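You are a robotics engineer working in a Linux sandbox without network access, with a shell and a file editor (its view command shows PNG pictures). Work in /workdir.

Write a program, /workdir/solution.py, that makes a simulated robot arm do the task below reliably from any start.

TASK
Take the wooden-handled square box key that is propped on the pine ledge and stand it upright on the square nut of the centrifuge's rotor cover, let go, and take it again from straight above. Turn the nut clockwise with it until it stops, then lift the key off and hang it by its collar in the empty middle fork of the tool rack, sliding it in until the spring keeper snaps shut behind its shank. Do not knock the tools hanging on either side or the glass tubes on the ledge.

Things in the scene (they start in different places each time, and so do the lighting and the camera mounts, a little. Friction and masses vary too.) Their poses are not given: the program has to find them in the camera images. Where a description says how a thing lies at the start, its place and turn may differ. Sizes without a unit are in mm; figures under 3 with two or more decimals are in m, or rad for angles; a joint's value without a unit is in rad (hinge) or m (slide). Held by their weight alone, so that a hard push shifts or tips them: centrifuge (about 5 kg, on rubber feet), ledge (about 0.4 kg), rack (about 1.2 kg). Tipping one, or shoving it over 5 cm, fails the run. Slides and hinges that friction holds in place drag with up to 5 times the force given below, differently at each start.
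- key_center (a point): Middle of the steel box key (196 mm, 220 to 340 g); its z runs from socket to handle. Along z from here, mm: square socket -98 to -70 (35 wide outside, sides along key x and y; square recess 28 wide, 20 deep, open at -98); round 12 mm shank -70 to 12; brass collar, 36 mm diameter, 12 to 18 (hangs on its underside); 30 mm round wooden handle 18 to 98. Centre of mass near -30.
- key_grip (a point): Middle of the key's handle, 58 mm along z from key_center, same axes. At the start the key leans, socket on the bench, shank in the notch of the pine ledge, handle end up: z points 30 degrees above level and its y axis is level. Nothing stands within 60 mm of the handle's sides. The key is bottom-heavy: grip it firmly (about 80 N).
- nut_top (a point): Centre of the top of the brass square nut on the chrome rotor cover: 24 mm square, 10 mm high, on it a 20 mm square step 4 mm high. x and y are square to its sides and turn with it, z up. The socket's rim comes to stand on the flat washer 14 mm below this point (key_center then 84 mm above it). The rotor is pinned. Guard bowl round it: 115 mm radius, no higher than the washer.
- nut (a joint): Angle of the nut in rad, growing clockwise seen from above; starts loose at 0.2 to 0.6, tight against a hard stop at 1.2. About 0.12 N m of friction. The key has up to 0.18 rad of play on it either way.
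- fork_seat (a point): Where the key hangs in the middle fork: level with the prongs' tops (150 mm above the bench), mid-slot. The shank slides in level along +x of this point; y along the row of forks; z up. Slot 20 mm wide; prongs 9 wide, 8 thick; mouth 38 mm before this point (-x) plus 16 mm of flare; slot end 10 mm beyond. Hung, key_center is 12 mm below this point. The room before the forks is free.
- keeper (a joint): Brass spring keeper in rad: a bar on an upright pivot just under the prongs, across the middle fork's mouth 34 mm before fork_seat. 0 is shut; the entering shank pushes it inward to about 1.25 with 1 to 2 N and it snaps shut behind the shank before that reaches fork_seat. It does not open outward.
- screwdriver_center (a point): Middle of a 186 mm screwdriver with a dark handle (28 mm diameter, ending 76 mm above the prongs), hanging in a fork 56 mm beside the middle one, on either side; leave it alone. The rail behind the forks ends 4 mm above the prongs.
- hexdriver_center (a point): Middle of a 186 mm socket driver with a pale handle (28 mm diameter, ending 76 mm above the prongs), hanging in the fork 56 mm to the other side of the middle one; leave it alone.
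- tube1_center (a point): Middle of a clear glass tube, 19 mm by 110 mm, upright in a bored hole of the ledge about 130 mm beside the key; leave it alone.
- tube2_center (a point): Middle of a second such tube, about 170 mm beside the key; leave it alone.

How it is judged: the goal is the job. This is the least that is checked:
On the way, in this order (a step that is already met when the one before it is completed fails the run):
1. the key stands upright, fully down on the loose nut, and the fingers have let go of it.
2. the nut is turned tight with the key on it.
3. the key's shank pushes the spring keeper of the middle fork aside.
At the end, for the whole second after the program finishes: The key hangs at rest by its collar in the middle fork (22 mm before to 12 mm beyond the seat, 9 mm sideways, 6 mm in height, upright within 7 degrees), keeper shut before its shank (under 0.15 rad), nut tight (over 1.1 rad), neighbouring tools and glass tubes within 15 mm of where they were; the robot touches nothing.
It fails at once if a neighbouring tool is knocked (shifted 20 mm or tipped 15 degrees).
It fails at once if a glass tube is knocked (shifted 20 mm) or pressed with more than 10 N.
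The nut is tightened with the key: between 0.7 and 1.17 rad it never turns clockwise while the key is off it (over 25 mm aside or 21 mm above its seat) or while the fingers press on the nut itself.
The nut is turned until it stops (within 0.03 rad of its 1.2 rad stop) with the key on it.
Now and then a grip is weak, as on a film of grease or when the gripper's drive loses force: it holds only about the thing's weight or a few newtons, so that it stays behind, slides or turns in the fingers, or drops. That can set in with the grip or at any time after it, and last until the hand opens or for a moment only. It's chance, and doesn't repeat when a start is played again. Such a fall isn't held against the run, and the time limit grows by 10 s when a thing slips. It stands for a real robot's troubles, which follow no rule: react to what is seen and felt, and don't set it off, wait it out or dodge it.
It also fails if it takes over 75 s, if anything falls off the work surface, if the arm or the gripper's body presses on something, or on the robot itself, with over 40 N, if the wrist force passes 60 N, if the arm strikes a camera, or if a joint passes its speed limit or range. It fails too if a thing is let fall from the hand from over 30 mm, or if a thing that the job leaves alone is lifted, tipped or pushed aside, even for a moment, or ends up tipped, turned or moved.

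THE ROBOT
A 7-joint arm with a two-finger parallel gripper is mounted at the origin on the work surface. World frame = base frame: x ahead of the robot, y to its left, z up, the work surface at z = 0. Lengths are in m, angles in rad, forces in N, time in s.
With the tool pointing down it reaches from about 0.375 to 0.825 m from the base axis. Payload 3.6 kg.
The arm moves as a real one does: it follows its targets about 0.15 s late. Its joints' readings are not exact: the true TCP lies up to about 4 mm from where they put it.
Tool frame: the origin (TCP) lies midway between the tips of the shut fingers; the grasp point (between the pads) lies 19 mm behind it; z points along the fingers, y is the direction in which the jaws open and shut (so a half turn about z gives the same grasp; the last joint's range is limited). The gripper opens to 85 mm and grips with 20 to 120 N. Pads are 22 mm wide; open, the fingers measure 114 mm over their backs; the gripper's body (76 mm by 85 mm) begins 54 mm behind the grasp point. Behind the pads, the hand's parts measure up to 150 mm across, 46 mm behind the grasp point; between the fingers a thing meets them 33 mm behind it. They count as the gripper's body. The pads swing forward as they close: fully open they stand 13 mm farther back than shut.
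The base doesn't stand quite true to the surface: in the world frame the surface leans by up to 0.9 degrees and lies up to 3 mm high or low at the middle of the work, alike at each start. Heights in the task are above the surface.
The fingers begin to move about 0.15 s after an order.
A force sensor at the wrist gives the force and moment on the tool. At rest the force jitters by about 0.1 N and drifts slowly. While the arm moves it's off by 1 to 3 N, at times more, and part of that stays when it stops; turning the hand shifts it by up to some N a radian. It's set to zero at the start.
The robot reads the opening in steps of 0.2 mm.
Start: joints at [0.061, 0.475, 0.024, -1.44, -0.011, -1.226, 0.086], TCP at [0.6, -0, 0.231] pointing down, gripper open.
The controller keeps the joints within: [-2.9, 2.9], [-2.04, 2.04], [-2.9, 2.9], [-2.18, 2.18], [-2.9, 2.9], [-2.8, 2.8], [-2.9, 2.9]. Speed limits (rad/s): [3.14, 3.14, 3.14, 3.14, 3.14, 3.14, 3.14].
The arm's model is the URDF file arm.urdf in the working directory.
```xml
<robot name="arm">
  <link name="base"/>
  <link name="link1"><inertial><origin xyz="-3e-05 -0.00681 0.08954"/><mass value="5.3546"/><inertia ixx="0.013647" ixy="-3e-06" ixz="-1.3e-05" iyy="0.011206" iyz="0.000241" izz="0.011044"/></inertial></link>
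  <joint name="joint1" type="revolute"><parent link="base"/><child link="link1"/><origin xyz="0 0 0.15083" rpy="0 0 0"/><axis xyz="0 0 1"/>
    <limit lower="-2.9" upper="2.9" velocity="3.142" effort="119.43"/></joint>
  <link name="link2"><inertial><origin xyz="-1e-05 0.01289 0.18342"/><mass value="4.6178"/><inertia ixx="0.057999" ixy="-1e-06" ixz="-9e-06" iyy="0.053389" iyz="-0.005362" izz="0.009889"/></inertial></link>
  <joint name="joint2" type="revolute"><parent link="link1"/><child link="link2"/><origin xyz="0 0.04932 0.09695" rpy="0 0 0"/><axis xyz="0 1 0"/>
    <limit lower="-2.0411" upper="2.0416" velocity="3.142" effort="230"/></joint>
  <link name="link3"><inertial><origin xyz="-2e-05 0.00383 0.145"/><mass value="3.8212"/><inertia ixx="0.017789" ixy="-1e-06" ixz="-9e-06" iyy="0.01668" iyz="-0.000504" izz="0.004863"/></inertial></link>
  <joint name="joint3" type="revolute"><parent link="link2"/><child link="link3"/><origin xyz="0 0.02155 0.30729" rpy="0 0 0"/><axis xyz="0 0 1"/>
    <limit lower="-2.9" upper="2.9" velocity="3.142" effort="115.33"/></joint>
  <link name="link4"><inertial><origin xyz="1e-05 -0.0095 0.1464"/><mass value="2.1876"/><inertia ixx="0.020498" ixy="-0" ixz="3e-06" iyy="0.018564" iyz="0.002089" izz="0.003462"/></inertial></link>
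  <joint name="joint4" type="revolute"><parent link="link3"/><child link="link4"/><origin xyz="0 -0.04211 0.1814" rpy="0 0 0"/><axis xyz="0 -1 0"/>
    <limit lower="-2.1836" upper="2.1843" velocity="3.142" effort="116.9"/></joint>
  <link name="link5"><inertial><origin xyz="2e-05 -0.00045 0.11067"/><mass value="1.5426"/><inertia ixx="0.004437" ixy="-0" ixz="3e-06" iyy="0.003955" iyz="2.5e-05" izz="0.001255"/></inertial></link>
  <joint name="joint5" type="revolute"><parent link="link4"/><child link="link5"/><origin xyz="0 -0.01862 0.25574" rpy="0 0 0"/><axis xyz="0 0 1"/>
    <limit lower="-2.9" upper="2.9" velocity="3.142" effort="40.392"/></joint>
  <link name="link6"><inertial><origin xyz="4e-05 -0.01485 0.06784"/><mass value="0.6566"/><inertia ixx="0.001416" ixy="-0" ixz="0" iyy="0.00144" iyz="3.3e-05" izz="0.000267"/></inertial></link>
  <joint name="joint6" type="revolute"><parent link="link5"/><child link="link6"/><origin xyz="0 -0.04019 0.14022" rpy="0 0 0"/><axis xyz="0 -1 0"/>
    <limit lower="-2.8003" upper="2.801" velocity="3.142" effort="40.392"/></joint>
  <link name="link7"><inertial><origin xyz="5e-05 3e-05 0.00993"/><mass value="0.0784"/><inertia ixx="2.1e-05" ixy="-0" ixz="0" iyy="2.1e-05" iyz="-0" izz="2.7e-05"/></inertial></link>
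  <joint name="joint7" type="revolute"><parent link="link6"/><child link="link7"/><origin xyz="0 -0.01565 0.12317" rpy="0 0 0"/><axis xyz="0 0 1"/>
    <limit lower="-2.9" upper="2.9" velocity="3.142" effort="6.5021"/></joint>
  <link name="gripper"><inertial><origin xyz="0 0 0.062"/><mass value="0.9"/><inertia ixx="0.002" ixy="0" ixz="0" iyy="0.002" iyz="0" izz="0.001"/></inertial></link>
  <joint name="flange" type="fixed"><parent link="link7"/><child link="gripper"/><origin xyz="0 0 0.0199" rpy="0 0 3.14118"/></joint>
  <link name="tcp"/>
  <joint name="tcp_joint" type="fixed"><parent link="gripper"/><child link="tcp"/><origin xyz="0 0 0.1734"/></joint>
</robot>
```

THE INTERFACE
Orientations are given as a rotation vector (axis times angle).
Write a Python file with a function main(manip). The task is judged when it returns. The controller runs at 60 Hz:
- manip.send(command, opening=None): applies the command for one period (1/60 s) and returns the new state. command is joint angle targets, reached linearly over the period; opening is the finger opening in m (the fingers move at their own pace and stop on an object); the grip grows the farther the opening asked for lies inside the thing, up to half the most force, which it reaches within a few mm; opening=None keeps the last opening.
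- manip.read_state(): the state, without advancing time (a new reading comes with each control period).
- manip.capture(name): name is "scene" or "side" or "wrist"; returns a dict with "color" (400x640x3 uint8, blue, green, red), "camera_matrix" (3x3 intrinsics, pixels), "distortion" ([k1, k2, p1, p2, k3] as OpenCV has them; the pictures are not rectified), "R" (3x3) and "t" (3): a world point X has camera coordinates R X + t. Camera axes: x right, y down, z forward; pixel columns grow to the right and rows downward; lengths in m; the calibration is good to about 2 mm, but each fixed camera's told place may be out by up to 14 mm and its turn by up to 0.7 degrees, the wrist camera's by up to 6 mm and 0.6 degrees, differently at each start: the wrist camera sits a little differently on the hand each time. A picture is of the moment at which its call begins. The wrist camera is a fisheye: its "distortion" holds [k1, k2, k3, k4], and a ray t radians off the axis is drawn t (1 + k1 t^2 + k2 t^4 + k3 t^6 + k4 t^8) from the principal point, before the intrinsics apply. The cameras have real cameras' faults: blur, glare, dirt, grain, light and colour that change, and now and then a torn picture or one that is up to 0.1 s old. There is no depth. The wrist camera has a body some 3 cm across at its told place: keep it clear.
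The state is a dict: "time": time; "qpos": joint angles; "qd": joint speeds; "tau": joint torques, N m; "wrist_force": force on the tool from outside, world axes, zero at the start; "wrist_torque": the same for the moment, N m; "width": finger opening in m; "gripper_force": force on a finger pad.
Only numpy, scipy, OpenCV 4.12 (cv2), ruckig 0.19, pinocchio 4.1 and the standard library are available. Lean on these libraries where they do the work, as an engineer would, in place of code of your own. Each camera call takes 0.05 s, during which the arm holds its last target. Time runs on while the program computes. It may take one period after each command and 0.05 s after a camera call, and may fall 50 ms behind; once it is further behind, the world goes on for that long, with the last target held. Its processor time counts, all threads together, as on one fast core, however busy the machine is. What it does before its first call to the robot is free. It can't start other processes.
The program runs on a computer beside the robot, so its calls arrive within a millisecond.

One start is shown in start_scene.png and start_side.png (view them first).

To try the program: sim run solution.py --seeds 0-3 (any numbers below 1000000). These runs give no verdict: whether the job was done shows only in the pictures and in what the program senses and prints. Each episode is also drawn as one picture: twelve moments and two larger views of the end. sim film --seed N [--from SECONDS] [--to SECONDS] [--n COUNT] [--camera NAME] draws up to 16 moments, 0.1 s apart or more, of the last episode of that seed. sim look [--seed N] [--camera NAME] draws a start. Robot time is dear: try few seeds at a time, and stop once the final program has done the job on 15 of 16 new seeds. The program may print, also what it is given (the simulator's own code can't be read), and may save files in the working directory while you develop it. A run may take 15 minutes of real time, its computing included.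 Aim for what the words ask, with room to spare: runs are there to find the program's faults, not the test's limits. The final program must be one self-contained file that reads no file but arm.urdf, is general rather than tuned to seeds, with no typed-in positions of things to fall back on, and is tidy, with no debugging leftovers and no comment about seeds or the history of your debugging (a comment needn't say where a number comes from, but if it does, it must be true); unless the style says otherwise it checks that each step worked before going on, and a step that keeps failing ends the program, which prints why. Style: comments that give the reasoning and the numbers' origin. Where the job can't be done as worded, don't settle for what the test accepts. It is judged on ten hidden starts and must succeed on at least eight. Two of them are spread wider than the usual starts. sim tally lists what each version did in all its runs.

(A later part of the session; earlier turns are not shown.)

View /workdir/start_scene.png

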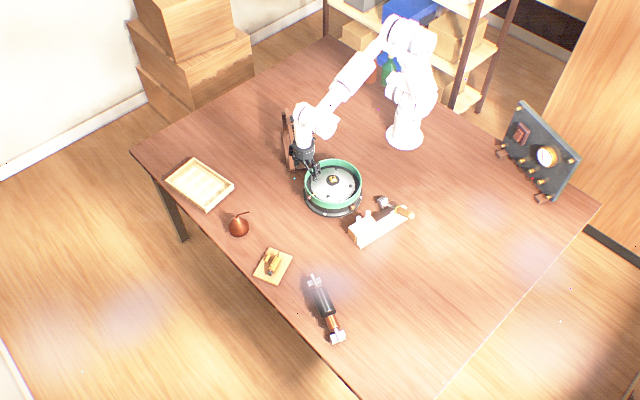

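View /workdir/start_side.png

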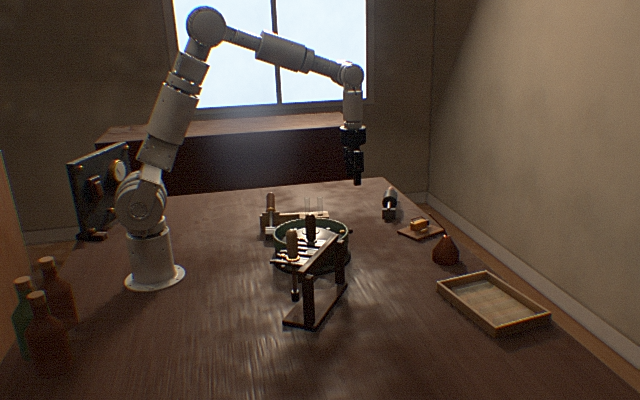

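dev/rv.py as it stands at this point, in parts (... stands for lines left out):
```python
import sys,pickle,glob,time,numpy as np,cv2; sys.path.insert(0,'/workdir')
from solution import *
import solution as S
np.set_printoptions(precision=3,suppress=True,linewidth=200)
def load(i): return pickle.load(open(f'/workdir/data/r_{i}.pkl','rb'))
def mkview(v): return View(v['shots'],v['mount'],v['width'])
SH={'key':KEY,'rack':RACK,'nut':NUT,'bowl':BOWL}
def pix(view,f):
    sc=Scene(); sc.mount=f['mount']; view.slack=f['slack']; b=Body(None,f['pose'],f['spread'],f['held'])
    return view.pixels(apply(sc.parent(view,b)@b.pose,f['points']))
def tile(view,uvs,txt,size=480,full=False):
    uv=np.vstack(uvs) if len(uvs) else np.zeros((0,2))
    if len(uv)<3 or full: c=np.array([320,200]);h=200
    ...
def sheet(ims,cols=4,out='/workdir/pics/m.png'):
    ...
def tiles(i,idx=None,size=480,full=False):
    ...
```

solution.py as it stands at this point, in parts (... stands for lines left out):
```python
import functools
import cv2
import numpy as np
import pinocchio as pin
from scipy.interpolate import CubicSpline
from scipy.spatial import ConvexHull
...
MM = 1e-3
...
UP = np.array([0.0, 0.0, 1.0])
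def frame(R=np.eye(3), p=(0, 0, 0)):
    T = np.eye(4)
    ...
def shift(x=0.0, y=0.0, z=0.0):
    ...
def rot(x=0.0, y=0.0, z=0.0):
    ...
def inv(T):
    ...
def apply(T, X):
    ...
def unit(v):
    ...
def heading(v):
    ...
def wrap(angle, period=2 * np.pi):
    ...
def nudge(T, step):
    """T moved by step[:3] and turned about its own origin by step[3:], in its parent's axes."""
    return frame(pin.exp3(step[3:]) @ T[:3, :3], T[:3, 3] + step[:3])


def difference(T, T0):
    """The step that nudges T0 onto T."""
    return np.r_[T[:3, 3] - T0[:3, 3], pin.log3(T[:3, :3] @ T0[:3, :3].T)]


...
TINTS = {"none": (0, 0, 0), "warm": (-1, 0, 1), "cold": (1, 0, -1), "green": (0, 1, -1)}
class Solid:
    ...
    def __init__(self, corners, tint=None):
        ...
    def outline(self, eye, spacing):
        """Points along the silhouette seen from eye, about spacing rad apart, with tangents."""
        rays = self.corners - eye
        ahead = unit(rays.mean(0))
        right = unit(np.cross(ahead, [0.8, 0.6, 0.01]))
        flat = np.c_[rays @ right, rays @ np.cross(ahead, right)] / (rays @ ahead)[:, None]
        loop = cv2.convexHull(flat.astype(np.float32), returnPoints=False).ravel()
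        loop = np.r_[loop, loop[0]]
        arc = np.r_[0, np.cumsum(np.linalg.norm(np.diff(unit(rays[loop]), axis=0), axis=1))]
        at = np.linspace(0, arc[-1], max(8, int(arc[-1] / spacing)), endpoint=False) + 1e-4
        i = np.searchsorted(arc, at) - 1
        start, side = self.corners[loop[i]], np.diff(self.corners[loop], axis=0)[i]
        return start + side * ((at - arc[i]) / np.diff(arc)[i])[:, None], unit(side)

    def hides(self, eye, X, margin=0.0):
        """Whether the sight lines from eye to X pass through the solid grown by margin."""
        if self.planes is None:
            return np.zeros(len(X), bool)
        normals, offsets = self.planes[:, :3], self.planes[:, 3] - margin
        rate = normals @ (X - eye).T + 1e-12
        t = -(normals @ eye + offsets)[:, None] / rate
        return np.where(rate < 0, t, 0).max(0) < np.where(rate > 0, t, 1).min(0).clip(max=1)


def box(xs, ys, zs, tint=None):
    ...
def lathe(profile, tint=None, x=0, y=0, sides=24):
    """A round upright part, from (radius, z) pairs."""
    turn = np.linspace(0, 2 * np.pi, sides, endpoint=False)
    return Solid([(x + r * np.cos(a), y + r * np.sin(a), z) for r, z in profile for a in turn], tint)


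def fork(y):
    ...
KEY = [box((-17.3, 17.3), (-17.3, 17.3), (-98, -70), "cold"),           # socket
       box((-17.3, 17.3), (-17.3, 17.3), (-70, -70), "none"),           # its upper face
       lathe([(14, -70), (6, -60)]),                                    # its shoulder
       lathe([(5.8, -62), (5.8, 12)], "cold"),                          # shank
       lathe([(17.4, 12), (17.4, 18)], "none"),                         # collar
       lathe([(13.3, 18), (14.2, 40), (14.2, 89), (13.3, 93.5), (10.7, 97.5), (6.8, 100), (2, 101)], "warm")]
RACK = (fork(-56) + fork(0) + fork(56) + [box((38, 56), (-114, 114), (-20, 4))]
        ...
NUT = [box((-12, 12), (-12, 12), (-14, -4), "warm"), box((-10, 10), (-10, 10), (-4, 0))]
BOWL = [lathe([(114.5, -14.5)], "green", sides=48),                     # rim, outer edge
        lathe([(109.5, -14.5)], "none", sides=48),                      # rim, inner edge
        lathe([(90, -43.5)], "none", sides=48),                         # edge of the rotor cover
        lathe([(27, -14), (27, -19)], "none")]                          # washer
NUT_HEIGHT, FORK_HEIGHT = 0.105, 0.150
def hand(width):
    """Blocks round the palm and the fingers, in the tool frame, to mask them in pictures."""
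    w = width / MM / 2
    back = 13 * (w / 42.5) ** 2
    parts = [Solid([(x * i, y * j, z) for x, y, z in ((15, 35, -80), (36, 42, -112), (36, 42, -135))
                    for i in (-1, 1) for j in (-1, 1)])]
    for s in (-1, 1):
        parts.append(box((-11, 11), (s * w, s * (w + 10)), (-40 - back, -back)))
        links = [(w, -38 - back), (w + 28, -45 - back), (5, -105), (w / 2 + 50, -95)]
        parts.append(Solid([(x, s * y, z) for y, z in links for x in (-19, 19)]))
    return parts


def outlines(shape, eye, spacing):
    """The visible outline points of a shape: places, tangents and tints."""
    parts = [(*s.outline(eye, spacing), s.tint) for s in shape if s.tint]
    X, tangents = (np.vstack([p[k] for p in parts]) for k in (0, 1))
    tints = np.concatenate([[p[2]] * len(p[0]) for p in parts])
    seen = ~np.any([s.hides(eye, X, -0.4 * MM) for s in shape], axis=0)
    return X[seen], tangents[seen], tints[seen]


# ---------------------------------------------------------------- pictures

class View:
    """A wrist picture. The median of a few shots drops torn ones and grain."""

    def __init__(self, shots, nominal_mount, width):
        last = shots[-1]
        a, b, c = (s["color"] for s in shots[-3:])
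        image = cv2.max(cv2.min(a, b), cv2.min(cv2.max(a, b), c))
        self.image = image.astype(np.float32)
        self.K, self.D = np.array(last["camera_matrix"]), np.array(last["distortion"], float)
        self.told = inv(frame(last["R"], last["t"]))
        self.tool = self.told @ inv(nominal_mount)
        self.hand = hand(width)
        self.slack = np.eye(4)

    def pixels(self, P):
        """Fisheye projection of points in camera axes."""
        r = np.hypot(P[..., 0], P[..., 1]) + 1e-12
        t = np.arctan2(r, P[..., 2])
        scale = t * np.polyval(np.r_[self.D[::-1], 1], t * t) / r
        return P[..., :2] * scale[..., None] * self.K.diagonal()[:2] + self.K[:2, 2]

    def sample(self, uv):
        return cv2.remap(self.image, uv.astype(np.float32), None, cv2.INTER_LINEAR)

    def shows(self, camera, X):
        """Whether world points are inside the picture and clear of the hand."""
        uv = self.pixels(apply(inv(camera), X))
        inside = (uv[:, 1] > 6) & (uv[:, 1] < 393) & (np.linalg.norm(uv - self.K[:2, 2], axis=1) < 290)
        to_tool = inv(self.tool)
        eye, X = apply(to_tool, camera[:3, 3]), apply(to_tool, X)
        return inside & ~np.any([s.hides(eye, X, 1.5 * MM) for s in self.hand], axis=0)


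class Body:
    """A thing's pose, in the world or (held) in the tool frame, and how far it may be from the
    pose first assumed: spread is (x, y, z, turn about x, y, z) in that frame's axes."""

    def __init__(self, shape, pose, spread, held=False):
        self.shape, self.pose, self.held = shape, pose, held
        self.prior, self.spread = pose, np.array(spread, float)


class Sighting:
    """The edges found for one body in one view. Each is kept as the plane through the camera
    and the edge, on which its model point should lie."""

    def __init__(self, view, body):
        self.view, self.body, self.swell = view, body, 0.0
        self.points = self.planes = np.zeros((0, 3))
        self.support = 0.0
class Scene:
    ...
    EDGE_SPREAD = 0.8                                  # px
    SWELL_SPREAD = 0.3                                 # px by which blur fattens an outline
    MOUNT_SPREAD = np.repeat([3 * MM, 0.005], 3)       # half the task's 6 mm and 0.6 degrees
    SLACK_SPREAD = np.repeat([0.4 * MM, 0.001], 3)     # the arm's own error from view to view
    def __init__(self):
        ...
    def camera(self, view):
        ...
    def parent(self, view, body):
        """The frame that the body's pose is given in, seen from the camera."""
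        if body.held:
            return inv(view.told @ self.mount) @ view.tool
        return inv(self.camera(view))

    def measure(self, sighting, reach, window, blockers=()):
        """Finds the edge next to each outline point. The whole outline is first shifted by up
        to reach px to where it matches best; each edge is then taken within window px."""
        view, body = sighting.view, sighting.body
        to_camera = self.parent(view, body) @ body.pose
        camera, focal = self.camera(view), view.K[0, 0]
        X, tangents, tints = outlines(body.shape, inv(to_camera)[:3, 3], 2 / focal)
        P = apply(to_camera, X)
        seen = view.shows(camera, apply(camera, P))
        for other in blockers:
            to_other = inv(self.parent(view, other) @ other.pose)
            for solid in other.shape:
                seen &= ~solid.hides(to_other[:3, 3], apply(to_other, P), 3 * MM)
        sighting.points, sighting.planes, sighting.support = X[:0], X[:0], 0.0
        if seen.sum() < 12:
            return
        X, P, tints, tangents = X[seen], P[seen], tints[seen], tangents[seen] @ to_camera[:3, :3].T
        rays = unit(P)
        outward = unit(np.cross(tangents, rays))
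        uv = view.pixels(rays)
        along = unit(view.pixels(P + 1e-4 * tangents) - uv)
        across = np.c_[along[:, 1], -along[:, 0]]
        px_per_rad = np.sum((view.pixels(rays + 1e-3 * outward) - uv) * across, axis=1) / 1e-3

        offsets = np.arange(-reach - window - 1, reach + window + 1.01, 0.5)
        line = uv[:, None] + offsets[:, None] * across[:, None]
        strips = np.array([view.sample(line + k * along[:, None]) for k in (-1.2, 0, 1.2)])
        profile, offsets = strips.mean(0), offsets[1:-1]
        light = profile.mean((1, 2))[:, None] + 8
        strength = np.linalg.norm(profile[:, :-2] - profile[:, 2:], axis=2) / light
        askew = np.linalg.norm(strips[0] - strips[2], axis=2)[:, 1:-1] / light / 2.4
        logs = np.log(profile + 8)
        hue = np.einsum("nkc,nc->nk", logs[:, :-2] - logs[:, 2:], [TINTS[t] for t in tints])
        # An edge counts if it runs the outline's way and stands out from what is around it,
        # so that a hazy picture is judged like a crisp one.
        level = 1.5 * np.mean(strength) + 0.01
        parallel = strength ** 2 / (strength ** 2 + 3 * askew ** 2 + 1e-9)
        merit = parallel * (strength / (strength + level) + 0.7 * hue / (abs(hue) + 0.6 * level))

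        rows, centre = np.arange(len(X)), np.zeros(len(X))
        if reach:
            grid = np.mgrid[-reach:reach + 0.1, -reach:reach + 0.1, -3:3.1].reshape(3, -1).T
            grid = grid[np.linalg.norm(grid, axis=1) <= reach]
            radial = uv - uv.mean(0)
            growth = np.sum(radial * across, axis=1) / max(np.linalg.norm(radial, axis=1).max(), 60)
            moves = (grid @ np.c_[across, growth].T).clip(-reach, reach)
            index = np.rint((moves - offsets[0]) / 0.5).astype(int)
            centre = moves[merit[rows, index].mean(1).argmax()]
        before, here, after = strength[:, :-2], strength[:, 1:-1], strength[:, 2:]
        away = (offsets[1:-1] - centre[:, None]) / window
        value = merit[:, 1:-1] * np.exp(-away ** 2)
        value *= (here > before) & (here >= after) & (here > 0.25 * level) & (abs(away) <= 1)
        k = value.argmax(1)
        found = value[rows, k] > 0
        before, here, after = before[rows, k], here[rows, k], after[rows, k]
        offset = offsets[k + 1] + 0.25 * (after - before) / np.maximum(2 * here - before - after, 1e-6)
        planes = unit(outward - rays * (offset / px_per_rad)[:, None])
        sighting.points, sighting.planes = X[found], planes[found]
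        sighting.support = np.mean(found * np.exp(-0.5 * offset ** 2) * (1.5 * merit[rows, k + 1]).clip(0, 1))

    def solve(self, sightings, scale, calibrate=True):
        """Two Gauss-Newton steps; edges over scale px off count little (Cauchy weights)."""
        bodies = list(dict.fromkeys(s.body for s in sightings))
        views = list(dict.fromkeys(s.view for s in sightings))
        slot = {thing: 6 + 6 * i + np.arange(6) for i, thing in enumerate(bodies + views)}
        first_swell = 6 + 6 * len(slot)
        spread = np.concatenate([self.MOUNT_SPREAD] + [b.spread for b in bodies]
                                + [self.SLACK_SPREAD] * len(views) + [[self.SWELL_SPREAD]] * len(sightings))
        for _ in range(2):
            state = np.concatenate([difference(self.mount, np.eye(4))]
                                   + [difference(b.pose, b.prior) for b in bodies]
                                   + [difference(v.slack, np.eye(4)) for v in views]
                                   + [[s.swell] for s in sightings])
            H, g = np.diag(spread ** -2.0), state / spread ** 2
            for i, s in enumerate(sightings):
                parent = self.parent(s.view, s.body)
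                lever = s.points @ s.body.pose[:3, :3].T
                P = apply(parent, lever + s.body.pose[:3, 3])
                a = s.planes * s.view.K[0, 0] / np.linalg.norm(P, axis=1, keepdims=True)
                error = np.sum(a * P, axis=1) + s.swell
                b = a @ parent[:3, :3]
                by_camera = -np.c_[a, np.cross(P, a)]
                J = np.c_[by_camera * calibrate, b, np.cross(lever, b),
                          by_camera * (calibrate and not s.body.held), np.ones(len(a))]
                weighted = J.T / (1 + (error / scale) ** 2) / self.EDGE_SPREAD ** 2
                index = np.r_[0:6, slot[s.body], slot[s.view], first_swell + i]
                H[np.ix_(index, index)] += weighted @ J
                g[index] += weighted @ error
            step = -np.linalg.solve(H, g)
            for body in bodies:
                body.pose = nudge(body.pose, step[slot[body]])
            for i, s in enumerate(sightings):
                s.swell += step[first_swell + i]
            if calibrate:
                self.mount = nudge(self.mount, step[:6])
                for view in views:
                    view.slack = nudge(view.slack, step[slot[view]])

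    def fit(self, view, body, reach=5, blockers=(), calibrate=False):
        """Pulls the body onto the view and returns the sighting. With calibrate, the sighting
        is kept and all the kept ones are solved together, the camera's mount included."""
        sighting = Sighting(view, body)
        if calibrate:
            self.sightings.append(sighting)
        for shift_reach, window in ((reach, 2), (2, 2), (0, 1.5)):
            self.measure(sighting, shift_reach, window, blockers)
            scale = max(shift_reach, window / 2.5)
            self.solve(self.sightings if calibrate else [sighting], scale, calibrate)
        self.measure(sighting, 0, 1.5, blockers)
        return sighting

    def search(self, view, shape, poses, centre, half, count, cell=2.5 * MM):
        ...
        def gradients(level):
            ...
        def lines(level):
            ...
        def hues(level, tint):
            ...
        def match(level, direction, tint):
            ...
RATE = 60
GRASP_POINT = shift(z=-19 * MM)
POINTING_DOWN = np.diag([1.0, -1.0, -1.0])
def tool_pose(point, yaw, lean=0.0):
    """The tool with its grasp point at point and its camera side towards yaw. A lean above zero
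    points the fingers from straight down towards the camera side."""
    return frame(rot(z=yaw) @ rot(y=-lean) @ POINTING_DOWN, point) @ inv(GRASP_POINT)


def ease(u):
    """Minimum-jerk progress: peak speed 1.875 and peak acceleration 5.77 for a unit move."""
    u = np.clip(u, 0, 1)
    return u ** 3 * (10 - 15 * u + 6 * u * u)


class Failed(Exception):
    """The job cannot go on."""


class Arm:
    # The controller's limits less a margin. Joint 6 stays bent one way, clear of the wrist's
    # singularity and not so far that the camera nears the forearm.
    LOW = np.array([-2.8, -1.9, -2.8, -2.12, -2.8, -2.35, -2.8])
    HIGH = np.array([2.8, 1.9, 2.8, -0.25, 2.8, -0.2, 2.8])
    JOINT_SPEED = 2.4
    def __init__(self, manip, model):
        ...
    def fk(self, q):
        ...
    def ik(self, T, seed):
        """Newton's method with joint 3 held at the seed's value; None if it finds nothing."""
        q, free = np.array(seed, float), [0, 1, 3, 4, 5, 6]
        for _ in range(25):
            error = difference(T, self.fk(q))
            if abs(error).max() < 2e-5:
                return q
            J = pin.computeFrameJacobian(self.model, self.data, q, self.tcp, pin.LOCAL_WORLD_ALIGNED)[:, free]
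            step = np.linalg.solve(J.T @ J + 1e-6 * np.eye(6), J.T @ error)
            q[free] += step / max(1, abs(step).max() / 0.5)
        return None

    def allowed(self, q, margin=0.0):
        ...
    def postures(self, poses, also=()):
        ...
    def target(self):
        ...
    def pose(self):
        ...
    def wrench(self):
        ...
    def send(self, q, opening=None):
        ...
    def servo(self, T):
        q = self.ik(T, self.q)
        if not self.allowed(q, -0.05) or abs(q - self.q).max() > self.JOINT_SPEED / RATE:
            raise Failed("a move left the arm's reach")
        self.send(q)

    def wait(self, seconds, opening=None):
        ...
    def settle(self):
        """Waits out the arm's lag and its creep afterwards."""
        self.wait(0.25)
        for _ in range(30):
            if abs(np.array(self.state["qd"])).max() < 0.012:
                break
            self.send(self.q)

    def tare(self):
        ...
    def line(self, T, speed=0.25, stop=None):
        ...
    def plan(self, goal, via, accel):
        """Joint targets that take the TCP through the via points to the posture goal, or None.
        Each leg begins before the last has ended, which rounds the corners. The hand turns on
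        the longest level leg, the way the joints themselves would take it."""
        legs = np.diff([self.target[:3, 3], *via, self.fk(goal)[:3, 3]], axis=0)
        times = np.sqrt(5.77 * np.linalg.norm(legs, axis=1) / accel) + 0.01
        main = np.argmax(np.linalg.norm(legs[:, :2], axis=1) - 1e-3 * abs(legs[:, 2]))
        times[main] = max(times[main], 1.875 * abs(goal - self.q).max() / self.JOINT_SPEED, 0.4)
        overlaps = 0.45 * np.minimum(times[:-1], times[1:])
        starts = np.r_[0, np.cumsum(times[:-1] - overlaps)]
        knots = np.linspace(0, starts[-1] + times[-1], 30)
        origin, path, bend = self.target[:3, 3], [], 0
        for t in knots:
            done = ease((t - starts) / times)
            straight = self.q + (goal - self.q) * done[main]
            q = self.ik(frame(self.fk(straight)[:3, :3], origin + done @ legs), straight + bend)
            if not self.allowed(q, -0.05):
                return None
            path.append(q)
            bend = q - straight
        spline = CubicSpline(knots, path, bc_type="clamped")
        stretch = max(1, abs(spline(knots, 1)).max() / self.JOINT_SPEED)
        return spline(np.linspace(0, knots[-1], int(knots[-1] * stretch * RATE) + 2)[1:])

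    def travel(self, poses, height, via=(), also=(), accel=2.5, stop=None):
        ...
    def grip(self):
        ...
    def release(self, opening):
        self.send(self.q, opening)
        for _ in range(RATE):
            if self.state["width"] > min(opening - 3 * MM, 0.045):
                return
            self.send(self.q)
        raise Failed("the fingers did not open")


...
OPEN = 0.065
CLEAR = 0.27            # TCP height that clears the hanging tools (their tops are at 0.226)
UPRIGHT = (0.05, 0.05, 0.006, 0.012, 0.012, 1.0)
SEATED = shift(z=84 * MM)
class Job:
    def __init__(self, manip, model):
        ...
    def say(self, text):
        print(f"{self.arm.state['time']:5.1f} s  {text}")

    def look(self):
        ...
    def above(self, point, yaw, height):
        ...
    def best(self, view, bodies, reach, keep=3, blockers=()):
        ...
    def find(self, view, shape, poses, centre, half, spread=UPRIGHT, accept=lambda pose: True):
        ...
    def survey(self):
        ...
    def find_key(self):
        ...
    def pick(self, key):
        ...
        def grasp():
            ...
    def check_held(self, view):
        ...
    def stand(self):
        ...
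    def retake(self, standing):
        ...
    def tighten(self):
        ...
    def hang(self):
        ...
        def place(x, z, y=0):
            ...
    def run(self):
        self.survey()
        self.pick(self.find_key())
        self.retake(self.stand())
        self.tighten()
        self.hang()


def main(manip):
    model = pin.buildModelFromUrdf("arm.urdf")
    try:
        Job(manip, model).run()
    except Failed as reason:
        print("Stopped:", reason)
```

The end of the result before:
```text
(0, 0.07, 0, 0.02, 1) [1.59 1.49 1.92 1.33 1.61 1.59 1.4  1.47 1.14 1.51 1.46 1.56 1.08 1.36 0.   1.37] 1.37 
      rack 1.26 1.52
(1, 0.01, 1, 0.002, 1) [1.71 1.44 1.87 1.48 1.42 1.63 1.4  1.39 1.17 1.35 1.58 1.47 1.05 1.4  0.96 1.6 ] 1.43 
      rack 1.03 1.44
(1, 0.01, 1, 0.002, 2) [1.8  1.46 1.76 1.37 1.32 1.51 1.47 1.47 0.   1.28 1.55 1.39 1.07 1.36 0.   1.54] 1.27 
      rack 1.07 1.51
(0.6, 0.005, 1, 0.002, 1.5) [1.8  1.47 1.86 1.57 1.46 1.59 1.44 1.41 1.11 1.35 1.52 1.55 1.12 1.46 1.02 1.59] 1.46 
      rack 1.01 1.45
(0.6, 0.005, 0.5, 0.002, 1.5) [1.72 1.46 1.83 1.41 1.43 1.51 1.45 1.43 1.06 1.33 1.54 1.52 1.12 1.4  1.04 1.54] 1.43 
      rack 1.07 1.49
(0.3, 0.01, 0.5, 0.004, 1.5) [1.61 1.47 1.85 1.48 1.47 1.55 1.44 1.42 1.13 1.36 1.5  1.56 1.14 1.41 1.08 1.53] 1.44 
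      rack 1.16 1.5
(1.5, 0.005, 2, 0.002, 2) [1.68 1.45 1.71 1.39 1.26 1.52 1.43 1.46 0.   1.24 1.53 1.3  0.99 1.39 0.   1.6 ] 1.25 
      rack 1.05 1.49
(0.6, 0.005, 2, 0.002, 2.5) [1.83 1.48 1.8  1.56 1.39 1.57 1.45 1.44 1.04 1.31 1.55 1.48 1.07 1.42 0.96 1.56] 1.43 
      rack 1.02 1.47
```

```bash
cd /workdir; sed -i 's/^PA,PB,PC,PD,PE=.*//; s/(PA \* cv2/(0.3 * cv2/; s/+ PB)/+ 0.01)/; s/+ PC \* cv2/+ 0.5 * cv2/; s/+ PD) \/ PE/+ 0.004) \/ 1.5/' solution.py
cat > dev/t2.py <<'E'
exec(open('dev/t.py').read().split('def ev(')[0])
np.set_printoptions(precision=2)
for v,xy in cases:
    sc=Scene(); c=sc.search(v,KEY,P,(.48,.33),.18,5)
    ss=[sc.fit(v,Body(KEY,T,(.01,.01,.005,.012,.012,.1)),3) for T,s in c]
    print([('*' if np.linalg.norm(T[:2,3]-xy)<.02 and T[1,2]>.2 else '')+'%.2f/%.2f'%(q,s.support) for (T,q),s in zip(c,ss)])
for v in racks:
    sc=Scene(); c=sc.search(v,RACK,PR,(.5,-.33),.2,3); ss=[sc.fit(v,Body(RACK,T,(.01,.01,.005,.012,.012,.1)),3) for T,s in c]
    print('rack',['%.2f/%.2f'%(q,s.support) for (T,q),s in zip(c,ss)])
def harm(view,cam,c):
    axis=np.arange(-22,22.1,.5)*MM; x,y=np.meshgrid(axis,axis,indexing='ij')
    im=view.sample(view.pixels(apply(inv(cam),c+np.dstack([x,y,0*x-.005]))))
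    im=cv2.GaussianBlur(im,(0,0),1.5)
    g=cv2.Sobel(im,-1,0,1)+1j*cv2.Sobel(im,-1,1,0); r=np.hypot(x,y)
    g=g[(r>.008)&(r<.018)]; return np.sum(g**4/(abs(g)**2+1e-9))/np.sum(abs(g)**2)
res={}
for i in (69508,69255,69522,69517,69439,69402,69355):
    d=load(i); o=[]
    for k in (2,3):
        f=[f for f in d['fits'] if f['view']==k][-1]; v=mkview(d['views'][k]); h=harm(v,v.told@f['mount']@f['slack'],f['pose'][:3,3]); o+=[np.angle(h)/4,abs(h)]
    print(i,np.array(o),wrap(heading(f['pose'][:3,0]),np.pi/2))
    if i==69402: continue
    f=[f for f in d['fits'] if f['view']==3][-1]; sc=Scene(); sc.mount=f['mount']
    b=Body(KEY,[f for f in d['fits'] if f['view']==5][-1]['pose'],(.01,.01,.005,.008,.008,.1)); ss=[Sighting(mkview(d['views'][k]),b) for k in (4,5)]
    f=[f for f in d['fits'] if f['view']==7 and f['name']=='key'][-1]; b2=Body(KEY,f['pose'],f['spread'],True); ss.append(Sighting(mkview(d['views'][7]),b2))
    for _ in range(3):
        for s in ss: sc.measure(s,0,2.5)
        sc.solve(ss,.6,False)
    for s in ss:
        T=sc.parent(s.view,s.body)@s.body.pose; e=-np.sum(s.planes*apply(T,s.points),1)*1e3; n=s.planes@T[:3,:3]; z=s.points[:,2]*1e3
        side=abs(n[:,2])<.35
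        for name,k in dict(rim=(z<-97)&~side,sock=(z<-69)&side,topfar=(abs(z+70)<.1)&(n[:,2]>.35),crease=(abs(z+70)<.1)&(n[:,2]<-.35),shank=(z>-60)&(z<11),colside=(z>11.9)&(z<18.1)&side,colfront=(abs(z-12)<.1)&~side,h18=(abs(z-18)<.1)&~side,h20=(z>19)&(z<40),h40=(z>40)&(z<88),fil=(z>88)&(z<97),end=z>97).items():
            if k.sum()>2: res.setdefault(name,[]).append(np.median(e[k]))
for n,v in res.items(): print(n,np.median(v).round(2),np.array(v).round(1))
E
export OMP_NUM_THREADS=1; python3 dev/t2.py
```

```text
['*0.91/0.57', '0.57/0.41', '0.55/0.33', '0.54/0.41', '*0.54/0.34']
['*0.97/0.68', '0.66/0.45', '0.64/0.38', '0.60/0.31', '0.58/0.37']
['*1.01/0.68', '*0.59/0.47', '*0.58/0.50', '0.55/0.24', '0.51/0.29']
['*0.80/0.55', '*0.55/0.46', '0.54/0.41', '0.53/0.30', '0.51/0.33']
['*0.85/0.62', '0.58/0.39', '0.56/0.24', '*0.55/0.39', '0.54/0.34']
['*0.86/0.61', '*0.61/0.42', '*0.58/0.41', '0.56/0.23', '0.50/0.30']
['*0.90/0.64', '0.62/0.29', '*0.56/0.42', '0.52/0.51', '0.52/0.22']
['*1.00/0.73', '*0.72/0.58', '*0.71/0.50', '0.70/0.52', '0.55/0.47']
['*0.62/0.51', '0.55/0.28', '0.55/0.38', '0.54/0.23', '0.50/0.41']
['*0.83/0.65', '*0.67/0.53', '0.61/0.56', '0.58/0.46', '0.56/0.28']
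['*0.79/0.63', '0.53/0.30', '*0.52/0.39', '0.50/0.35', '0.50/0.33']
['*0.86/0.60', '*0.57/0.35', '0.55/0.26', '0.53/0.23', '0.52/0.33']
['*0.63/0.29', '*0.63/0.52', '0.55/0.27', '0.53/0.31', '0.52/0.29']
['*0.84/0.63', '*0.62/0.48', '0.59/0.44', '0.57/0.37', '0.56/0.54']
['*0.59/0.51', '0.55/0.29', '0.54/0.35', '0.52/0.42', '0.51/0.22']
['*0.85/0.60', '0.56/0.48', '0.55/0.33', '0.55/0.40', '0.52/0.37']
rack ['0.80/0.60', '0.49/0.31', '0.48/0.43']
rack ['0.78/0.67', '0.48/0.49', '0.46/0.44']
rack ['0.78/0.63', '0.50/0.44', '0.47/0.36']
rack ['0.70/0.64', '0.44/0.48', '0.40/0.50']
rack ['0.51/0.58', '0.43/0.41', '0.43/0.41']
rack ['0.53/0.55', '0.46/0.20', '0.43/0.19']
rack ['0.56/0.50', '0.44/0.36', '0.42/0.39']
rack ['0.65/0.58', '0.50/0.45', '0.45/0.36']
rack ['0.75/0.63', '0.45/0.41', '0.39/0.46']
rack ['0.69/0.58', '0.41/0.38', '0.38/0.38']
rack ['0.69/0.59', '0.50/0.43', '0.42/0.45']
rack ['0.84/0.66', '0.52/0.47', '0.50/0.43']
rack ['0.66/0.64', '0.42/0.45', '0.42/0.46']
rack ['0.68/0.60', '0.42/0.43', '0.40/0.40']
rack ['0.81/0.65', '0.50/0.48', '0.48/0.47']
rack ['0.60/0.64', '0.41/0.47', '0.40/0.43']
69508 [0.21 0.61 0.19 0.62] 0.20097183261618534
69255 [0.62 0.62 0.61 0.73] 0.6397666921472993
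69522 [-0.64  0.73 -0.64  0.75] -0.643960123646095
69517 [-0.12  0.76 -0.13  0.79] -0.5043804916382078
69439 [-0.38  0.55 -0.33  0.53] -0.3719983649657894
69402 [-0.27  0.7  -0.28  0.6 ] -0.27895958088640604
69355 [0.56 0.72 0.56 0.65] -0.14796520732851226
rim -0.34 [ 1.4 -1.2 -0.1  0.6 -0.3 -2.4 -0.3 -0.5 -1.7 -0.1  0.  -2.1 -0.7  0.1 -0.8 -0.4  0.4]
sock -0.08 [-0.9 -0.6  0.  -1.2  0.   0.9 -0.4 -0.3 -0.1  0.1  0.  -0.1  0.1  0.1  0.3 -0.3 -0.5 -0.1]
topfar -0.17 [-2.6 -1.9  0.  -0.9  0.4 -0.3  1.3 -0.7 -0.4  1.9  0.1 -0.1  0.2 -1.7  0.1 -0.2 -0.3  0.2]
crease 0.02 [-0.7  0.   0.2 -2.3  1.5 -0.8  1.1 -0.1  0.5  0.2 -0.1 -0.3 -0.  -0.   0.9  1.1  0.3]
shank -0.13 [-0.3 -0.2  0.1 -1.   0.1 -0.5 -0.9  0.1 -0.2  0.   0.2 -0.1 -0.5 -0.1 -0.2 -0.2  0.  -0.1]
colside -0.26 [-0.8 -0.3  0.2 -2.3 -0.2 -0.6  0.1 -0.5 -0.2 -0.1 -0.2 -0.5  0.  -0.4 -0.  -0.5 -0.5]
colfront -0.56 [-1.4 -1.5  0.   0.6 -0.3 -0.3 -2.3 -0.3 -0.3 -1.7 -0.1 -0.1 -2.3 -0.9 -0.8 -2.9 -1.1 -0.1]
h18 0.0 [ 0.6  1.  -0.   0.5 -0.5 -0.1 -1.7  0.2 -0.1 -0.9 -0.1 -0.1  1.1  0.7  0.8 -0.2  0.   0.1]
h20 0.6 [-0.1  0.2  0.8 -0.1  0.6 -0.2  0.8  0.7  0.5  0.6  0.7  0.2  1.1  0.7 -0.   0.8  0.9  0.1]
h40 0.13 [-0.7  0.1 -0.2  0.7  1.   0.6  0.2 -0.2 -0.2  0.5 -0.2  0.   0.8  0.9 -0.1]
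fil -0.08 [-0.8 -0.  -0.1 -0.5 -0.7  0.9 -0.7  0.8  0.7]
end -0.13 [ 0.5 -0.6  0.4 -1.6  0.1 -1.7  0.5 -0.6  0.5 -0.4]
```

```bash
cd /workdir; cp solution.py dev/v1.py; cat > solution.py <<'E'
"""Tightens a centrifuge's nut with a box key, then hangs the key in the tool rack.

The fixed cameras draw the nut only some ten pixels wide, so everything is measured with the
wrist camera: a thing is found by sliding its outline over the pictures, then pinned down by
fitting that outline to their edges. Before each fine move the key and its target are measured
in one picture, which cancels the errors of the arm and of the camera's mount. Contacts and the
nut's stop are felt with the wrist sensor. A key that slips is taken again; one that falls is
looked for and picked up.
"""
import functools

import cv2
import numpy as np
import pinocchio as pin
from scipy.interpolate import CubicSpline
from scipy.spatial import ConvexHull

cv2.setNumThreads(1)
MM = 1e-3
UP = np.array([0.0, 0.0, 1.0])


class Failed(Exception):
    """The job cannot go on."""


class Retry(Exception):
    """A step did not work, but the key is at rest in a known place and the hand is open."""


class Dropped(Exception):
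    """The key is not where it should be and has to be looked for."""


# ---------------------------------------------------------------- rigid motions

def frame(R=np.eye(3), p=(0, 0, 0)):
    T = np.eye(4)
    T[:3, :3], T[:3, 3] = R, p
    return T


def shift(x=0.0, y=0.0, z=0.0):
    return frame(p=(x, y, z))


def turn(x=0.0, y=0.0, z=0.0):
    return frame(pin.exp3(np.array([x, y, z], float)))


def inv(T):
    return frame(T[:3, :3].T, -T[:3, :3].T @ T[:3, 3])


def apply(T, X):
    return np.asarray(X) @ T[:3, :3].T + T[:3, 3]


def unit(v):
    return v / (np.linalg.norm(v, axis=-1, keepdims=True) + 1e-12)


def heading(v):
    return np.arctan2(v[1], v[0])


def wrap(angle, period=2 * np.pi):
    return (angle + period / 2) % period - period / 2


def nudge(T, step):
    """T moved by step[:3] and turned about its own origin by step[3:], in its parent's axes."""
    return frame(pin.exp3(step[3:]) @ T[:3, :3], T[:3, 3] + step[:3])


def difference(T, T0):
    """The step that nudges T0 onto T."""
    return np.r_[T[:3, 3] - T0[:3, 3], pin.log3(T[:3, :3] @ T0[:3, :3].T)]


def gap(T, T0):
    """How far apart two poses put either end of the key."""
    ends = [(0, 0, -0.098), (0, 0, 0.098)]
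    return np.linalg.norm(apply(T, ends) - apply(T0, ends), axis=1).max()


# ---------------------------------------------------------------- shapes of the things

# Colour steps from outside an outline to inside it, as weights on log blue, green and red.
# They sum to zero, so the brightness of the light drops out.
TINTS = {"none": (0, 0, 0), "warm": (-1, 0, 1), "cold": (1, 0, -1), "green": (0, 1, -1)}


class Solid:
    """A convex part, corners in mm. Its outline is looked for if it has a tint, and it hides
    what lies behind it unless it is flat."""

    def __init__(self, corners, tint=None):
        self.corners, self.tint, self.planes = np.array(corners, float) * MM, tint, None
        if np.ptp(self.corners[:, 2]) > 0:
            self.planes = np.unique(ConvexHull(self.corners).equations.round(7), axis=0)

    def outline(self, eye, spacing):
        """Points along the silhouette seen from eye, about spacing rad apart, with tangents."""
        rays = self.corners - eye
        ahead = unit(rays.mean(0))
        right = unit(np.cross(ahead, np.eye(3)[abs(ahead).argmin()]))
        flat = np.c_[rays @ right, rays @ np.cross(ahead, right)] / (rays @ ahead)[:, None]
        loop = cv2.convexHull(flat.astype(np.float32), returnPoints=False).ravel()
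        loop = np.r_[loop, loop[0]]
        arc = np.r_[0, np.cumsum(np.linalg.norm(np.diff(unit(rays[loop]), axis=0), axis=1))]
        count = max(8, int(arc[-1] / spacing))
        at = (np.arange(count) + 0.5) * arc[-1] / count
        i = np.searchsorted(arc, at) - 1
        start, side = self.corners[loop[i]], np.diff(self.corners[loop], axis=0)[i]
        return start + side * ((at - arc[i]) / np.diff(arc)[i])[:, None], unit(side)

    def hides(self, eye, X, margin):
        """Whether the sight lines from eye to X pass through the solid grown by margin."""
        if self.planes is None:
            return np.zeros(len(X), bool)
        normals, offsets = self.planes[:, :3], self.planes[:, 3] - margin
        rate = normals @ (X - eye).T + 1e-12
        t = -(normals @ eye + offsets)[:, None] / rate
        return np.where(rate < 0, t, 0).max(0) < np.where(rate > 0, t, 1).min(0).clip(max=1)

    def distance(self, X):
        """A lower bound on the distance from each point; below zero inside."""
        return (X @ self.planes[:, :3].T + self.planes[:, 3]).max(1)


def box(xs, ys, zs, tint=None):
    return Solid([(x, y, z) for x in xs for y in ys for z in zs], tint)


def lathe(profile, tint=None, x=0, y=0, sides=24):
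    """A round upright part, from (radius, z) pairs."""
    angles = np.linspace(0, 2 * np.pi, sides, endpoint=False)
    return Solid([(x + r * np.cos(a), y + r * np.sin(a), z) for r, z in profile for a in angles], tint)


def fork(y):
    parts = [box((10, 38), (y - 10, y + 10), (-8, 0), "cold"),          # slot end
             lathe([(4.5, 0), (4.5, 2)], "warm", -34, y + 15, 12)]      # keeper's pivot
    for side in (-1, 1):
        flare = [(-38, 10), (-38, 16), (-54, 18), (-51, 23)]
        parts.append(box((-38, 38), (y + 10 * side, y + 19 * side), (-8, 0), "cold"))
        parts.append(Solid([(x, y + side * w, z) for x, w in flare for z in (-8, 0)], "cold"))
    return parts


def hand(width):
    """Blocks round the palm and the fingers, in the tool frame, to mask them in pictures."""
    w = width / MM / 2
    back = 13 * (w / 42.5) ** 2
    palm = [(15, 35, -80), (36, 42, -112), (36, 42, -135)]
    parts = [Solid([(x * i, y * j, z) for x, y, z in palm for i in (-1, 1) for j in (-1, 1)])]
    for side in (-1, 1):
        links = [(w, -38 - back), (w + 28, -45 - back), (5, -105), (w / 2 + 50, -95)]
        parts.append(box((-11, 11), (side * w, side * (w + 10)), (-40 - back, -back)))
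        parts.append(Solid([(x, side * y, z) for y, z in links for x in (-19, 19)]))
    return parts


# The frames are the task's key_center, fork_seat and nut_top. The sizes are the task's, filled
# in and trimmed to what the outlines measure in wrist pictures.
KEY = [box((-17.3, 17.3), (-17.3, 17.3), (-98, -70), "cold"),           # socket
       box((-17.3, 17.3), (-17.3, 17.3), (-70, -70), "none"),           # its upper face
       lathe([(14, -70), (6, -60)]),                                    # its shoulder
       lathe([(5.8, -62), (5.8, 12)], "cold"),                          # shank
       lathe([(17.3, 12.3), (17.3, 18)], "none"),                       # collar
       lathe([(13.9, 18), (14.3, 40), (14.3, 89), (13.3, 93.5), (10.7, 97.5), (6.8, 100), (2, 101)],
             "warm")]                                                   # handle
TOOLS = [lathe([(17, 0), (15, 76)], y=y, sides=12) for y in (-56, 56)]
RACK = fork(-56) + fork(0) + fork(56) + [box((38, 56), (-114, 114), (-20, 4))] + TOOLS
BOWL = [lathe([(114.5, -14.5)], "green", sides=48),                     # rim, outer edge
        lathe([(109.5, -14.5)], "none", sides=48),                      # rim, inner edge
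        lathe([(90, -43.5)], "none", sides=48),                         # edge of the rotor cover
        lathe([(27, -14), (27, -19)], "none")]                          # washer
NUT_HEIGHT, FORK_HEIGHT = 0.105, 0.150

# Bulks for the hand to keep out of. The ledge's frame lies on the bench under the propped key's
# middle, x towards the handle.
RACK_BULK = [box((-54, 60), (-120, 120), (-150, 4))] + TOOLS
BOWL_BULK = [lathe([(120, -105), (116, -22)])]
LEDGE_BULK = [box((-40, 30), (-200, 45), (0, 60)), box((-30, 5), (-185, -115), (0, 130))]


def outlines(shape, eye, spacing):
    """The visible outline points of a shape: places, tangents and tints."""
    parts = [(*s.outline(eye, spacing), s.tint) for s in shape if s.tint]
    X, tangents = (np.vstack([p[k] for p in parts]) for k in (0, 1))
    tints = np.concatenate([[p[2]] * len(p[0]) for p in parts])
    seen = ~np.any([s.hides(eye, X, -0.4 * MM) for s in shape], axis=0)
    return X[seen], tangents[seen], tints[seen]


def leaning(degrees, height=None):
    """The key with its handle raised by degrees; its socket is on the bench unless the height
    of its middle is given."""
    pitch = np.radians(degrees)
    if height is None:
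        height = 0.098 * np.sin(pitch) + 0.0175 * np.cos(pitch)
    return shift(z=height) @ turn(y=np.pi / 2 - pitch)


# ---------------------------------------------------------------- pictures

class View:
    """A wrist picture: the median of three shots, which drops a torn one and thins the grain."""

    def __init__(self, shots, told_mount, width):
        a, b, c = (shot["color"] for shot in shots)
        self.image = cv2.max(cv2.min(a, b), cv2.min(cv2.max(a, b), c)).astype(np.float32)
        middle = shots[1]
        self.K, self.D = np.array(middle["camera_matrix"]), np.array(middle["distortion"], float)
        self.told = inv(frame(middle["R"], middle["t"]))
        self.tool = self.told @ inv(told_mount)
        self.hand = hand(width)
        self.slack = np.eye(4)

    def pixels(self, P):
        """Fisheye projection of points in camera axes."""
        r = np.hypot(P[..., 0], P[..., 1]) + 1e-12
        t = np.arctan2(r, P[..., 2]).clip(max=1.6)
        scale = t * np.polyval(np.r_[self.D[::-1], 1], t * t) / r
        return P[..., :2] * scale[..., None] * self.K.diagonal()[:2] + self.K[:2, 2]

    def sample(self, uv):
        return cv2.remap(self.image, uv.astype(np.float32), None, cv2.INTER_LINEAR)

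    def shows(self, camera, X):
        """Whether world points are inside the picture and clear of the hand."""
        uv = self.pixels(apply(inv(camera), X))
        inside = (uv[:, 1] > 6) & (uv[:, 1] < len(self.image) - 7) & (abs(uv[:, 0] - self.K[0, 2]) < 260)
        to_tool = inv(self.tool)
        eye, X = apply(to_tool, camera[:3, 3]), apply(to_tool, X)
        return inside & ~np.any([s.hides(eye, X, 1.5 * MM) for s in self.hand], axis=0)


class Body:
    """A thing's pose in the world or, if held, in the tool frame. spread says how far it may be
    from the pose first assumed: three shifts and three turns along that frame's axes, taken at
    the point pivot up the thing's z. support is how well its last fit met edges, from 0 to 1."""

    def __init__(self, shape, pose, spread, held=False, pivot=0.0):
        self.shape, self.pose, self.held, self.pivot = shape, pose, held, shift(z=pivot)
        self.prior, self.spread, self.support = pose, np.array(spread, float), 0.0


class Sighting:
    """The edges found for one body in one view. Each is kept as the plane through the camera
    and the edge, on which its outline point should lie."""

    def __init__(self, view, body):
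        self.view, self.body, self.swell, self.support = view, body, 0.0, 0.0
        self.points = self.planes = np.zeros((0, 3))


class Scene:
    """Finds bodies in views and estimates their poses along with the wrist camera's mount."""

    EDGE_SPREAD = 0.8                                  # px
    SWELL_SPREAD = 0.3                                 # px by which blur fattens an outline
    MOUNT_SPREAD = np.repeat([3 * MM, 0.005], 3)       # half the task's 6 mm and 0.6 degrees
    SLACK_SPREAD = np.repeat([0.4 * MM, 0.001], 3)     # the arm's own error from view to view

    def __init__(self):
        self.mount = np.eye(4)
        self.kept = []

    def camera(self, view):
        return view.told @ self.mount @ view.slack

    def parent(self, view, body):
        """The frame that the body's pose is given in, seen from the camera."""
        if body.held:
            return inv(view.told @ self.mount) @ view.tool
        return inv(self.camera(view))

    def measure(self, sighting, reach, window, blockers=()):
        """Finds the edge next to each outline point. The whole outline is first shifted and
        grown by up to reach px to where it matches best; each edge is then taken within window
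        px of that."""
        view, body = sighting.view, sighting.body
        to_camera, camera = self.parent(view, body) @ body.pose, self.camera(view)
        X, tangents, tints = outlines(body.shape, inv(to_camera)[:3, 3], 2 / view.K[0, 0])
        P = apply(to_camera, X)
        seen = view.shows(camera, apply(camera, P))
        for other in blockers:
            to_other = inv(self.parent(view, other) @ other.pose)
            for solid in other.shape:
                seen &= ~solid.hides(to_other[:3, 3], apply(to_other, P), 2 * MM)
        sighting.points, sighting.planes, sighting.support = X[:0], X[:0], 0.0
        if seen.sum() < 20:
            return sighting
        X, P, tints, tangents = X[seen], P[seen], tints[seen], tangents[seen] @ to_camera[:3, :3].T
        rays = unit(P)
        outward = unit(np.cross(tangents, rays))
        uv = view.pixels(rays)
        along = unit(view.pixels(P + 1e-4 * tangents) - uv)
        across = np.c_[along[:, 1], -along[:, 0]]
        px_per_rad = np.sum((view.pixels(rays + 1e-3 * outward) - uv) * across, axis=1) / 1e-3

        span = max(reach + window, 4) + 1
        offsets = np.arange(-span, span + 0.1, 0.5)
        line = uv[:, None] + offsets[:, None] * across[:, None]
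        strips = np.array([view.sample(line + k * along[:, None]) for k in (-1.2, 0, 1.2)])
        profile, offsets = strips.mean(0), offsets[1:-1]
        light = profile.mean((1, 2))[:, None] + 8
        strength = np.linalg.norm(profile[:, :-2] - profile[:, 2:], axis=2) / light
        askew = np.linalg.norm(strips[0] - strips[2], axis=2)[:, 1:-1] / light / 2.4
        logs = np.log(profile + 8)
        hue = np.einsum("nkc,nc->nk", logs[:, :-2] - logs[:, 2:], [TINTS[t] for t in tints])
        # An edge counts if it runs the outline's way and stands out from what is around it, so
        # that a hazy picture is judged like a crisp one.
        level = 1.5 * np.mean(strength) + 0.01
        parallel = strength ** 2 / (strength ** 2 + 3 * askew ** 2 + 1e-9)
        merit = parallel * (strength / (strength + level) + 0.7 * hue / (abs(hue) + 0.6 * level))

        rows, centre = np.arange(len(X)), np.zeros(len(X))
        if reach:
            grid = np.mgrid[-reach:reach + 1, -reach:reach + 1, -3:4].reshape(3, -1).T
            grid = grid[np.linalg.norm(grid, axis=1) <= reach]
            radial = uv - uv.mean(0)
            growth = np.sum(radial * across, axis=1) / max(np.linalg.norm(radial, axis=1).max(), 60)
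            moves = (grid @ np.c_[across, growth].T).clip(-reach, reach)
            centre = moves[merit[rows, np.rint((moves - offsets[0]) / 0.5).astype(int)].mean(1).argmax()]
        before, here, after = strength[:, :-2], strength[:, 1:-1], strength[:, 2:]
        away = (offsets[1:-1] - centre[:, None]) / window
        value = merit[:, 1:-1] * np.exp(-away ** 2)
        value *= (here > before) & (here >= after) & (here > 0.25 * level) & (abs(away) <= 1)
        k = value.argmax(1)
        found = value[rows, k] > 0
        before, here, after = before[rows, k], here[rows, k], after[rows, k]
        offset = offsets[k + 1] + 0.25 * (after - before) / np.maximum(2 * here - before - after, 1e-6)
        planes = unit(outward - rays * (offset / px_per_rad)[:, None])
        sighting.points, sighting.planes = X[found], planes[found]
        sighting.support = np.mean(found * np.exp(-0.5 * offset ** 2) * (1.5 * merit[rows, k + 1]).clip(0, 1))
        return sighting

    def solve(self, sightings, scale, calibrate):
        """Two Gauss-Newton steps; edges over scale px off count little (Cauchy weights)."""
        bodies = list(dict.fromkeys(s.body for s in sightings))
        views = list(dict.fromkeys(s.view for s in sightings))
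        slot = {thing: 6 + 6 * i + np.arange(6) for i, thing in enumerate(bodies + views)}
        first_swell = 6 + 6 * len(slot)
        spread = np.concatenate([self.MOUNT_SPREAD] + [b.spread for b in bodies]
                                + [self.SLACK_SPREAD] * len(views) + [[self.SWELL_SPREAD]] * len(sightings))
        for _ in range(2):
            state = np.concatenate([difference(self.mount, np.eye(4))]
                                   + [difference(b.pose @ b.pivot, b.prior @ b.pivot) for b in bodies]
                                   + [difference(v.slack, np.eye(4)) for v in views]
                                   + [[s.swell] for s in sightings])
            H, g = np.diag(spread ** -2.0), state / spread ** 2
            for i, s in enumerate(sightings):
                parent, X = self.parent(s.view, s.body), apply(s.body.pose, s.points)
                P = apply(parent, X)
                a = s.planes * s.view.K[0, 0] / np.linalg.norm(P, axis=1, keepdims=True)
                error = np.sum(a * P, axis=1) + s.swell
                b, lever = a @ parent[:3, :3], X - (s.body.pose @ s.body.pivot)[:3, 3]
                by_camera = -np.c_[a, np.cross(P, a)] * calibrate
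                J = np.c_[by_camera, b, np.cross(lever, b), by_camera, np.ones(len(a))]
                weighted = J.T / (1 + (error / scale) ** 2) / self.EDGE_SPREAD ** 2
                index = np.r_[0:6, slot[s.body], slot[s.view], first_swell + i]
                H[np.ix_(index, index)] += weighted @ J
                g[index] += weighted @ error
            step = -np.linalg.solve(H, g)
            for body in bodies:
                body.pose = nudge(body.pose @ body.pivot, step[slot[body]]) @ inv(body.pivot)
            for i, s in enumerate(sightings):
                s.swell += step[first_swell + i]
            if calibrate:
                self.mount = nudge(self.mount, step[:6])
                for view in views:
                    view.slack = nudge(view.slack, step[slot[view]])

    def fit(self, views, body, reach, blockers=(), calibrate=False):
        """Pulls the body onto the views, from up to reach px away. With calibrate the sightings
        are kept and all kept ones are solved together, the camera's mount included."""
        sightings = [Sighting(view, body) for view in views]
        if calibrate:
            self.kept += sightings
        for shift_reach, window in ((reach, 2), (min(reach, 2), 2), (0, 1.5)):
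            for sighting in sightings:
                self.measure(sighting, shift_reach, window, blockers)
            self.solve(self.kept if calibrate else sightings, max(shift_reach, window / 2.5), calibrate)
        body.support = np.mean([self.measure(s, 0, 1.5, blockers).support for s in sightings])
        return body

    def best_fit(self, views, bodies, keep):
        """Fits the keep likeliest of many guesses and returns the best."""
        bodies = sorted(bodies, key=lambda b: -self.measure(Sighting(views[-1], b), 0, 2).support)
        return max((self.fit(views, b, 2) for b in bodies[:keep]), key=lambda b: b.support)

    def search(self, views, shape, rests, yaws, centre, half, count):
        """Tries the shape in each resting pose and yaw all over a square of the bench and returns
        the best few (pose, score). The pictures are redrawn on level planes, one for each height
        of the outline, so that trying every place is a sum of shifted maps."""
        cell, rise, bins = 2.5 * MM, 12 * MM, 24
        eye = UP * np.mean([self.camera(view)[2, 3] for view in views])
        models = []
        for rest in rests:
            X, tangents, tints = outlines(shape, apply(inv(rest), eye), 0.025)
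            X = apply(rest, X)
            outward = np.cross(tangents @ rest[:3, :3].T, X - eye)
            models.append((X, heading(outward.T), tints))
        n = int(half / cell)
        pad = int(max(np.linalg.norm(m[0][:, :2], axis=1).max() for m in models) / cell) + 2
        axis = np.arange(-n - pad, n + pad + 1) * cell
        floor = np.stack(np.meshgrid(centre[0] + axis, centre[1] + axis, indexing="ij"), -1)
        base = np.median(models[0][0][:, 2])

        @functools.cache
        def gradients(view, level):
            X, camera = np.dstack([floor, np.full(floor.shape[:2], base + level * rise)]), self.camera(view)
            logs = np.log(view.sample(view.pixels(apply(inv(camera), X))) + 8)
            shown = view.shows(camera, X[::4, ::4].reshape(-1, 3)).reshape(X[::4, ::4].shape[:2])
            shown = cv2.resize(shown.astype(np.float32), logs.shape[:2])[..., None]
            return [cv2.Sobel(logs, -1, *d, scale=0.125) * shown for d in ((0, 1), (1, 0))]

        def blend(maps):
            return [cv2.GaussianBlur(m, (0, 0), 0.8) for m in np.mean(maps, axis=0)]

        @functools.cache
        def lines(level):
            """Edge directions as doubled angles, so that either sign of an edge counts."""
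            maps = []
            for gx, gy in (gradients(view, level) for view in views):
                xx, yy, xy = (cv2.transform(p, np.ones((1, 3))) for p in (gx * gx, gy * gy, gx * gy))
                size = xx + yy + (0.3 * cv2.blur(np.sqrt(xx + yy), (21, 21)) + 0.01) ** 2
                maps.append([(xx - yy) / size, 2 * xy / size])
            return blend(maps)

        @functools.cache
        def hues(level, tint):
            """The direction in which the tint grows."""
            maps = []
            for view in views:
                gx, gy = (cv2.transform(g, np.float32([TINTS[tint]])) for g in gradients(view, level))
                size = cv2.magnitude(gx, gy)
                size = (size + 0.5 * cv2.blur(size, (21, 21)) + 0.004) / 1.5
                maps.append([gx / size, gy / size])
            return blend(maps)

        @functools.cache
        def match(level, direction, tint):
            a = direction * 2 * np.pi / bins
            (c, s), (gx, gy) = lines(level), hues(level, tint)
            return (cv2.addWeighted(c, np.cos(2 * a), s, np.sin(2 * a), 0)
                    - cv2.addWeighted(gx, np.cos(a), gy, np.sin(a), 0))

        side, poses = 2 * n + 1, []
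        best, which = np.full((side, side), -9, np.float32), np.zeros((side, side), int)
        for rest, (X, angles, tints) in zip(rests, models):
            levels = np.rint((X[:, 2] - base) / rise).astype(int).tolist()
            for yaw in yaws:
                corners = np.rint(apply(turn(z=yaw), X)[:, :2] / cell).astype(int) + pad
                directions = np.rint((angles + yaw) * bins / (2 * np.pi)).astype(int) % bins
                score = np.zeros_like(best)
                for (i, j), *kind in zip(corners.tolist(), levels, directions.tolist(), tints.tolist()):
                    score += match(*kind)[i:i + side, j:j + side]
                score /= len(X)
                which[score > best] = len(poses)
                np.maximum(best, score, out=best)
                poses.append(turn(z=yaw) @ rest)
        found = []
        for _ in range(count):
            i, j = np.unravel_index(best.argmax(), best.shape)
            found.append((shift(*floor[i + pad, j + pad]) @ poses[which[i, j]], float(best[i, j])))
            cv2.circle(best, (int(j), int(i)), int(0.015 / cell), -9, -1)
        return found

    def find(self, views, shape, rests, yaws, centre, half, spread):
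        """The place whose search score and fitted support add up highest, and that sum."""
        fits = [(self.fit(views, Body(shape, pose, spread), 3), score)
                for pose, score in self.search(views, shape, rests, yaws, centre, half, 3)]
        return max(((body, body.support + score) for body, score in fits), key=lambda f: f[1])

    def square_turn(self, view, centre):
        """The nut's sides as a complex number: its angle is four times their heading, and its
        size, up to 1, says how clearly the edges 8 to 18 mm from centre form a square."""
        x, y = np.mgrid[-22:22.1:0.5, -22:22.1:0.5] * MM
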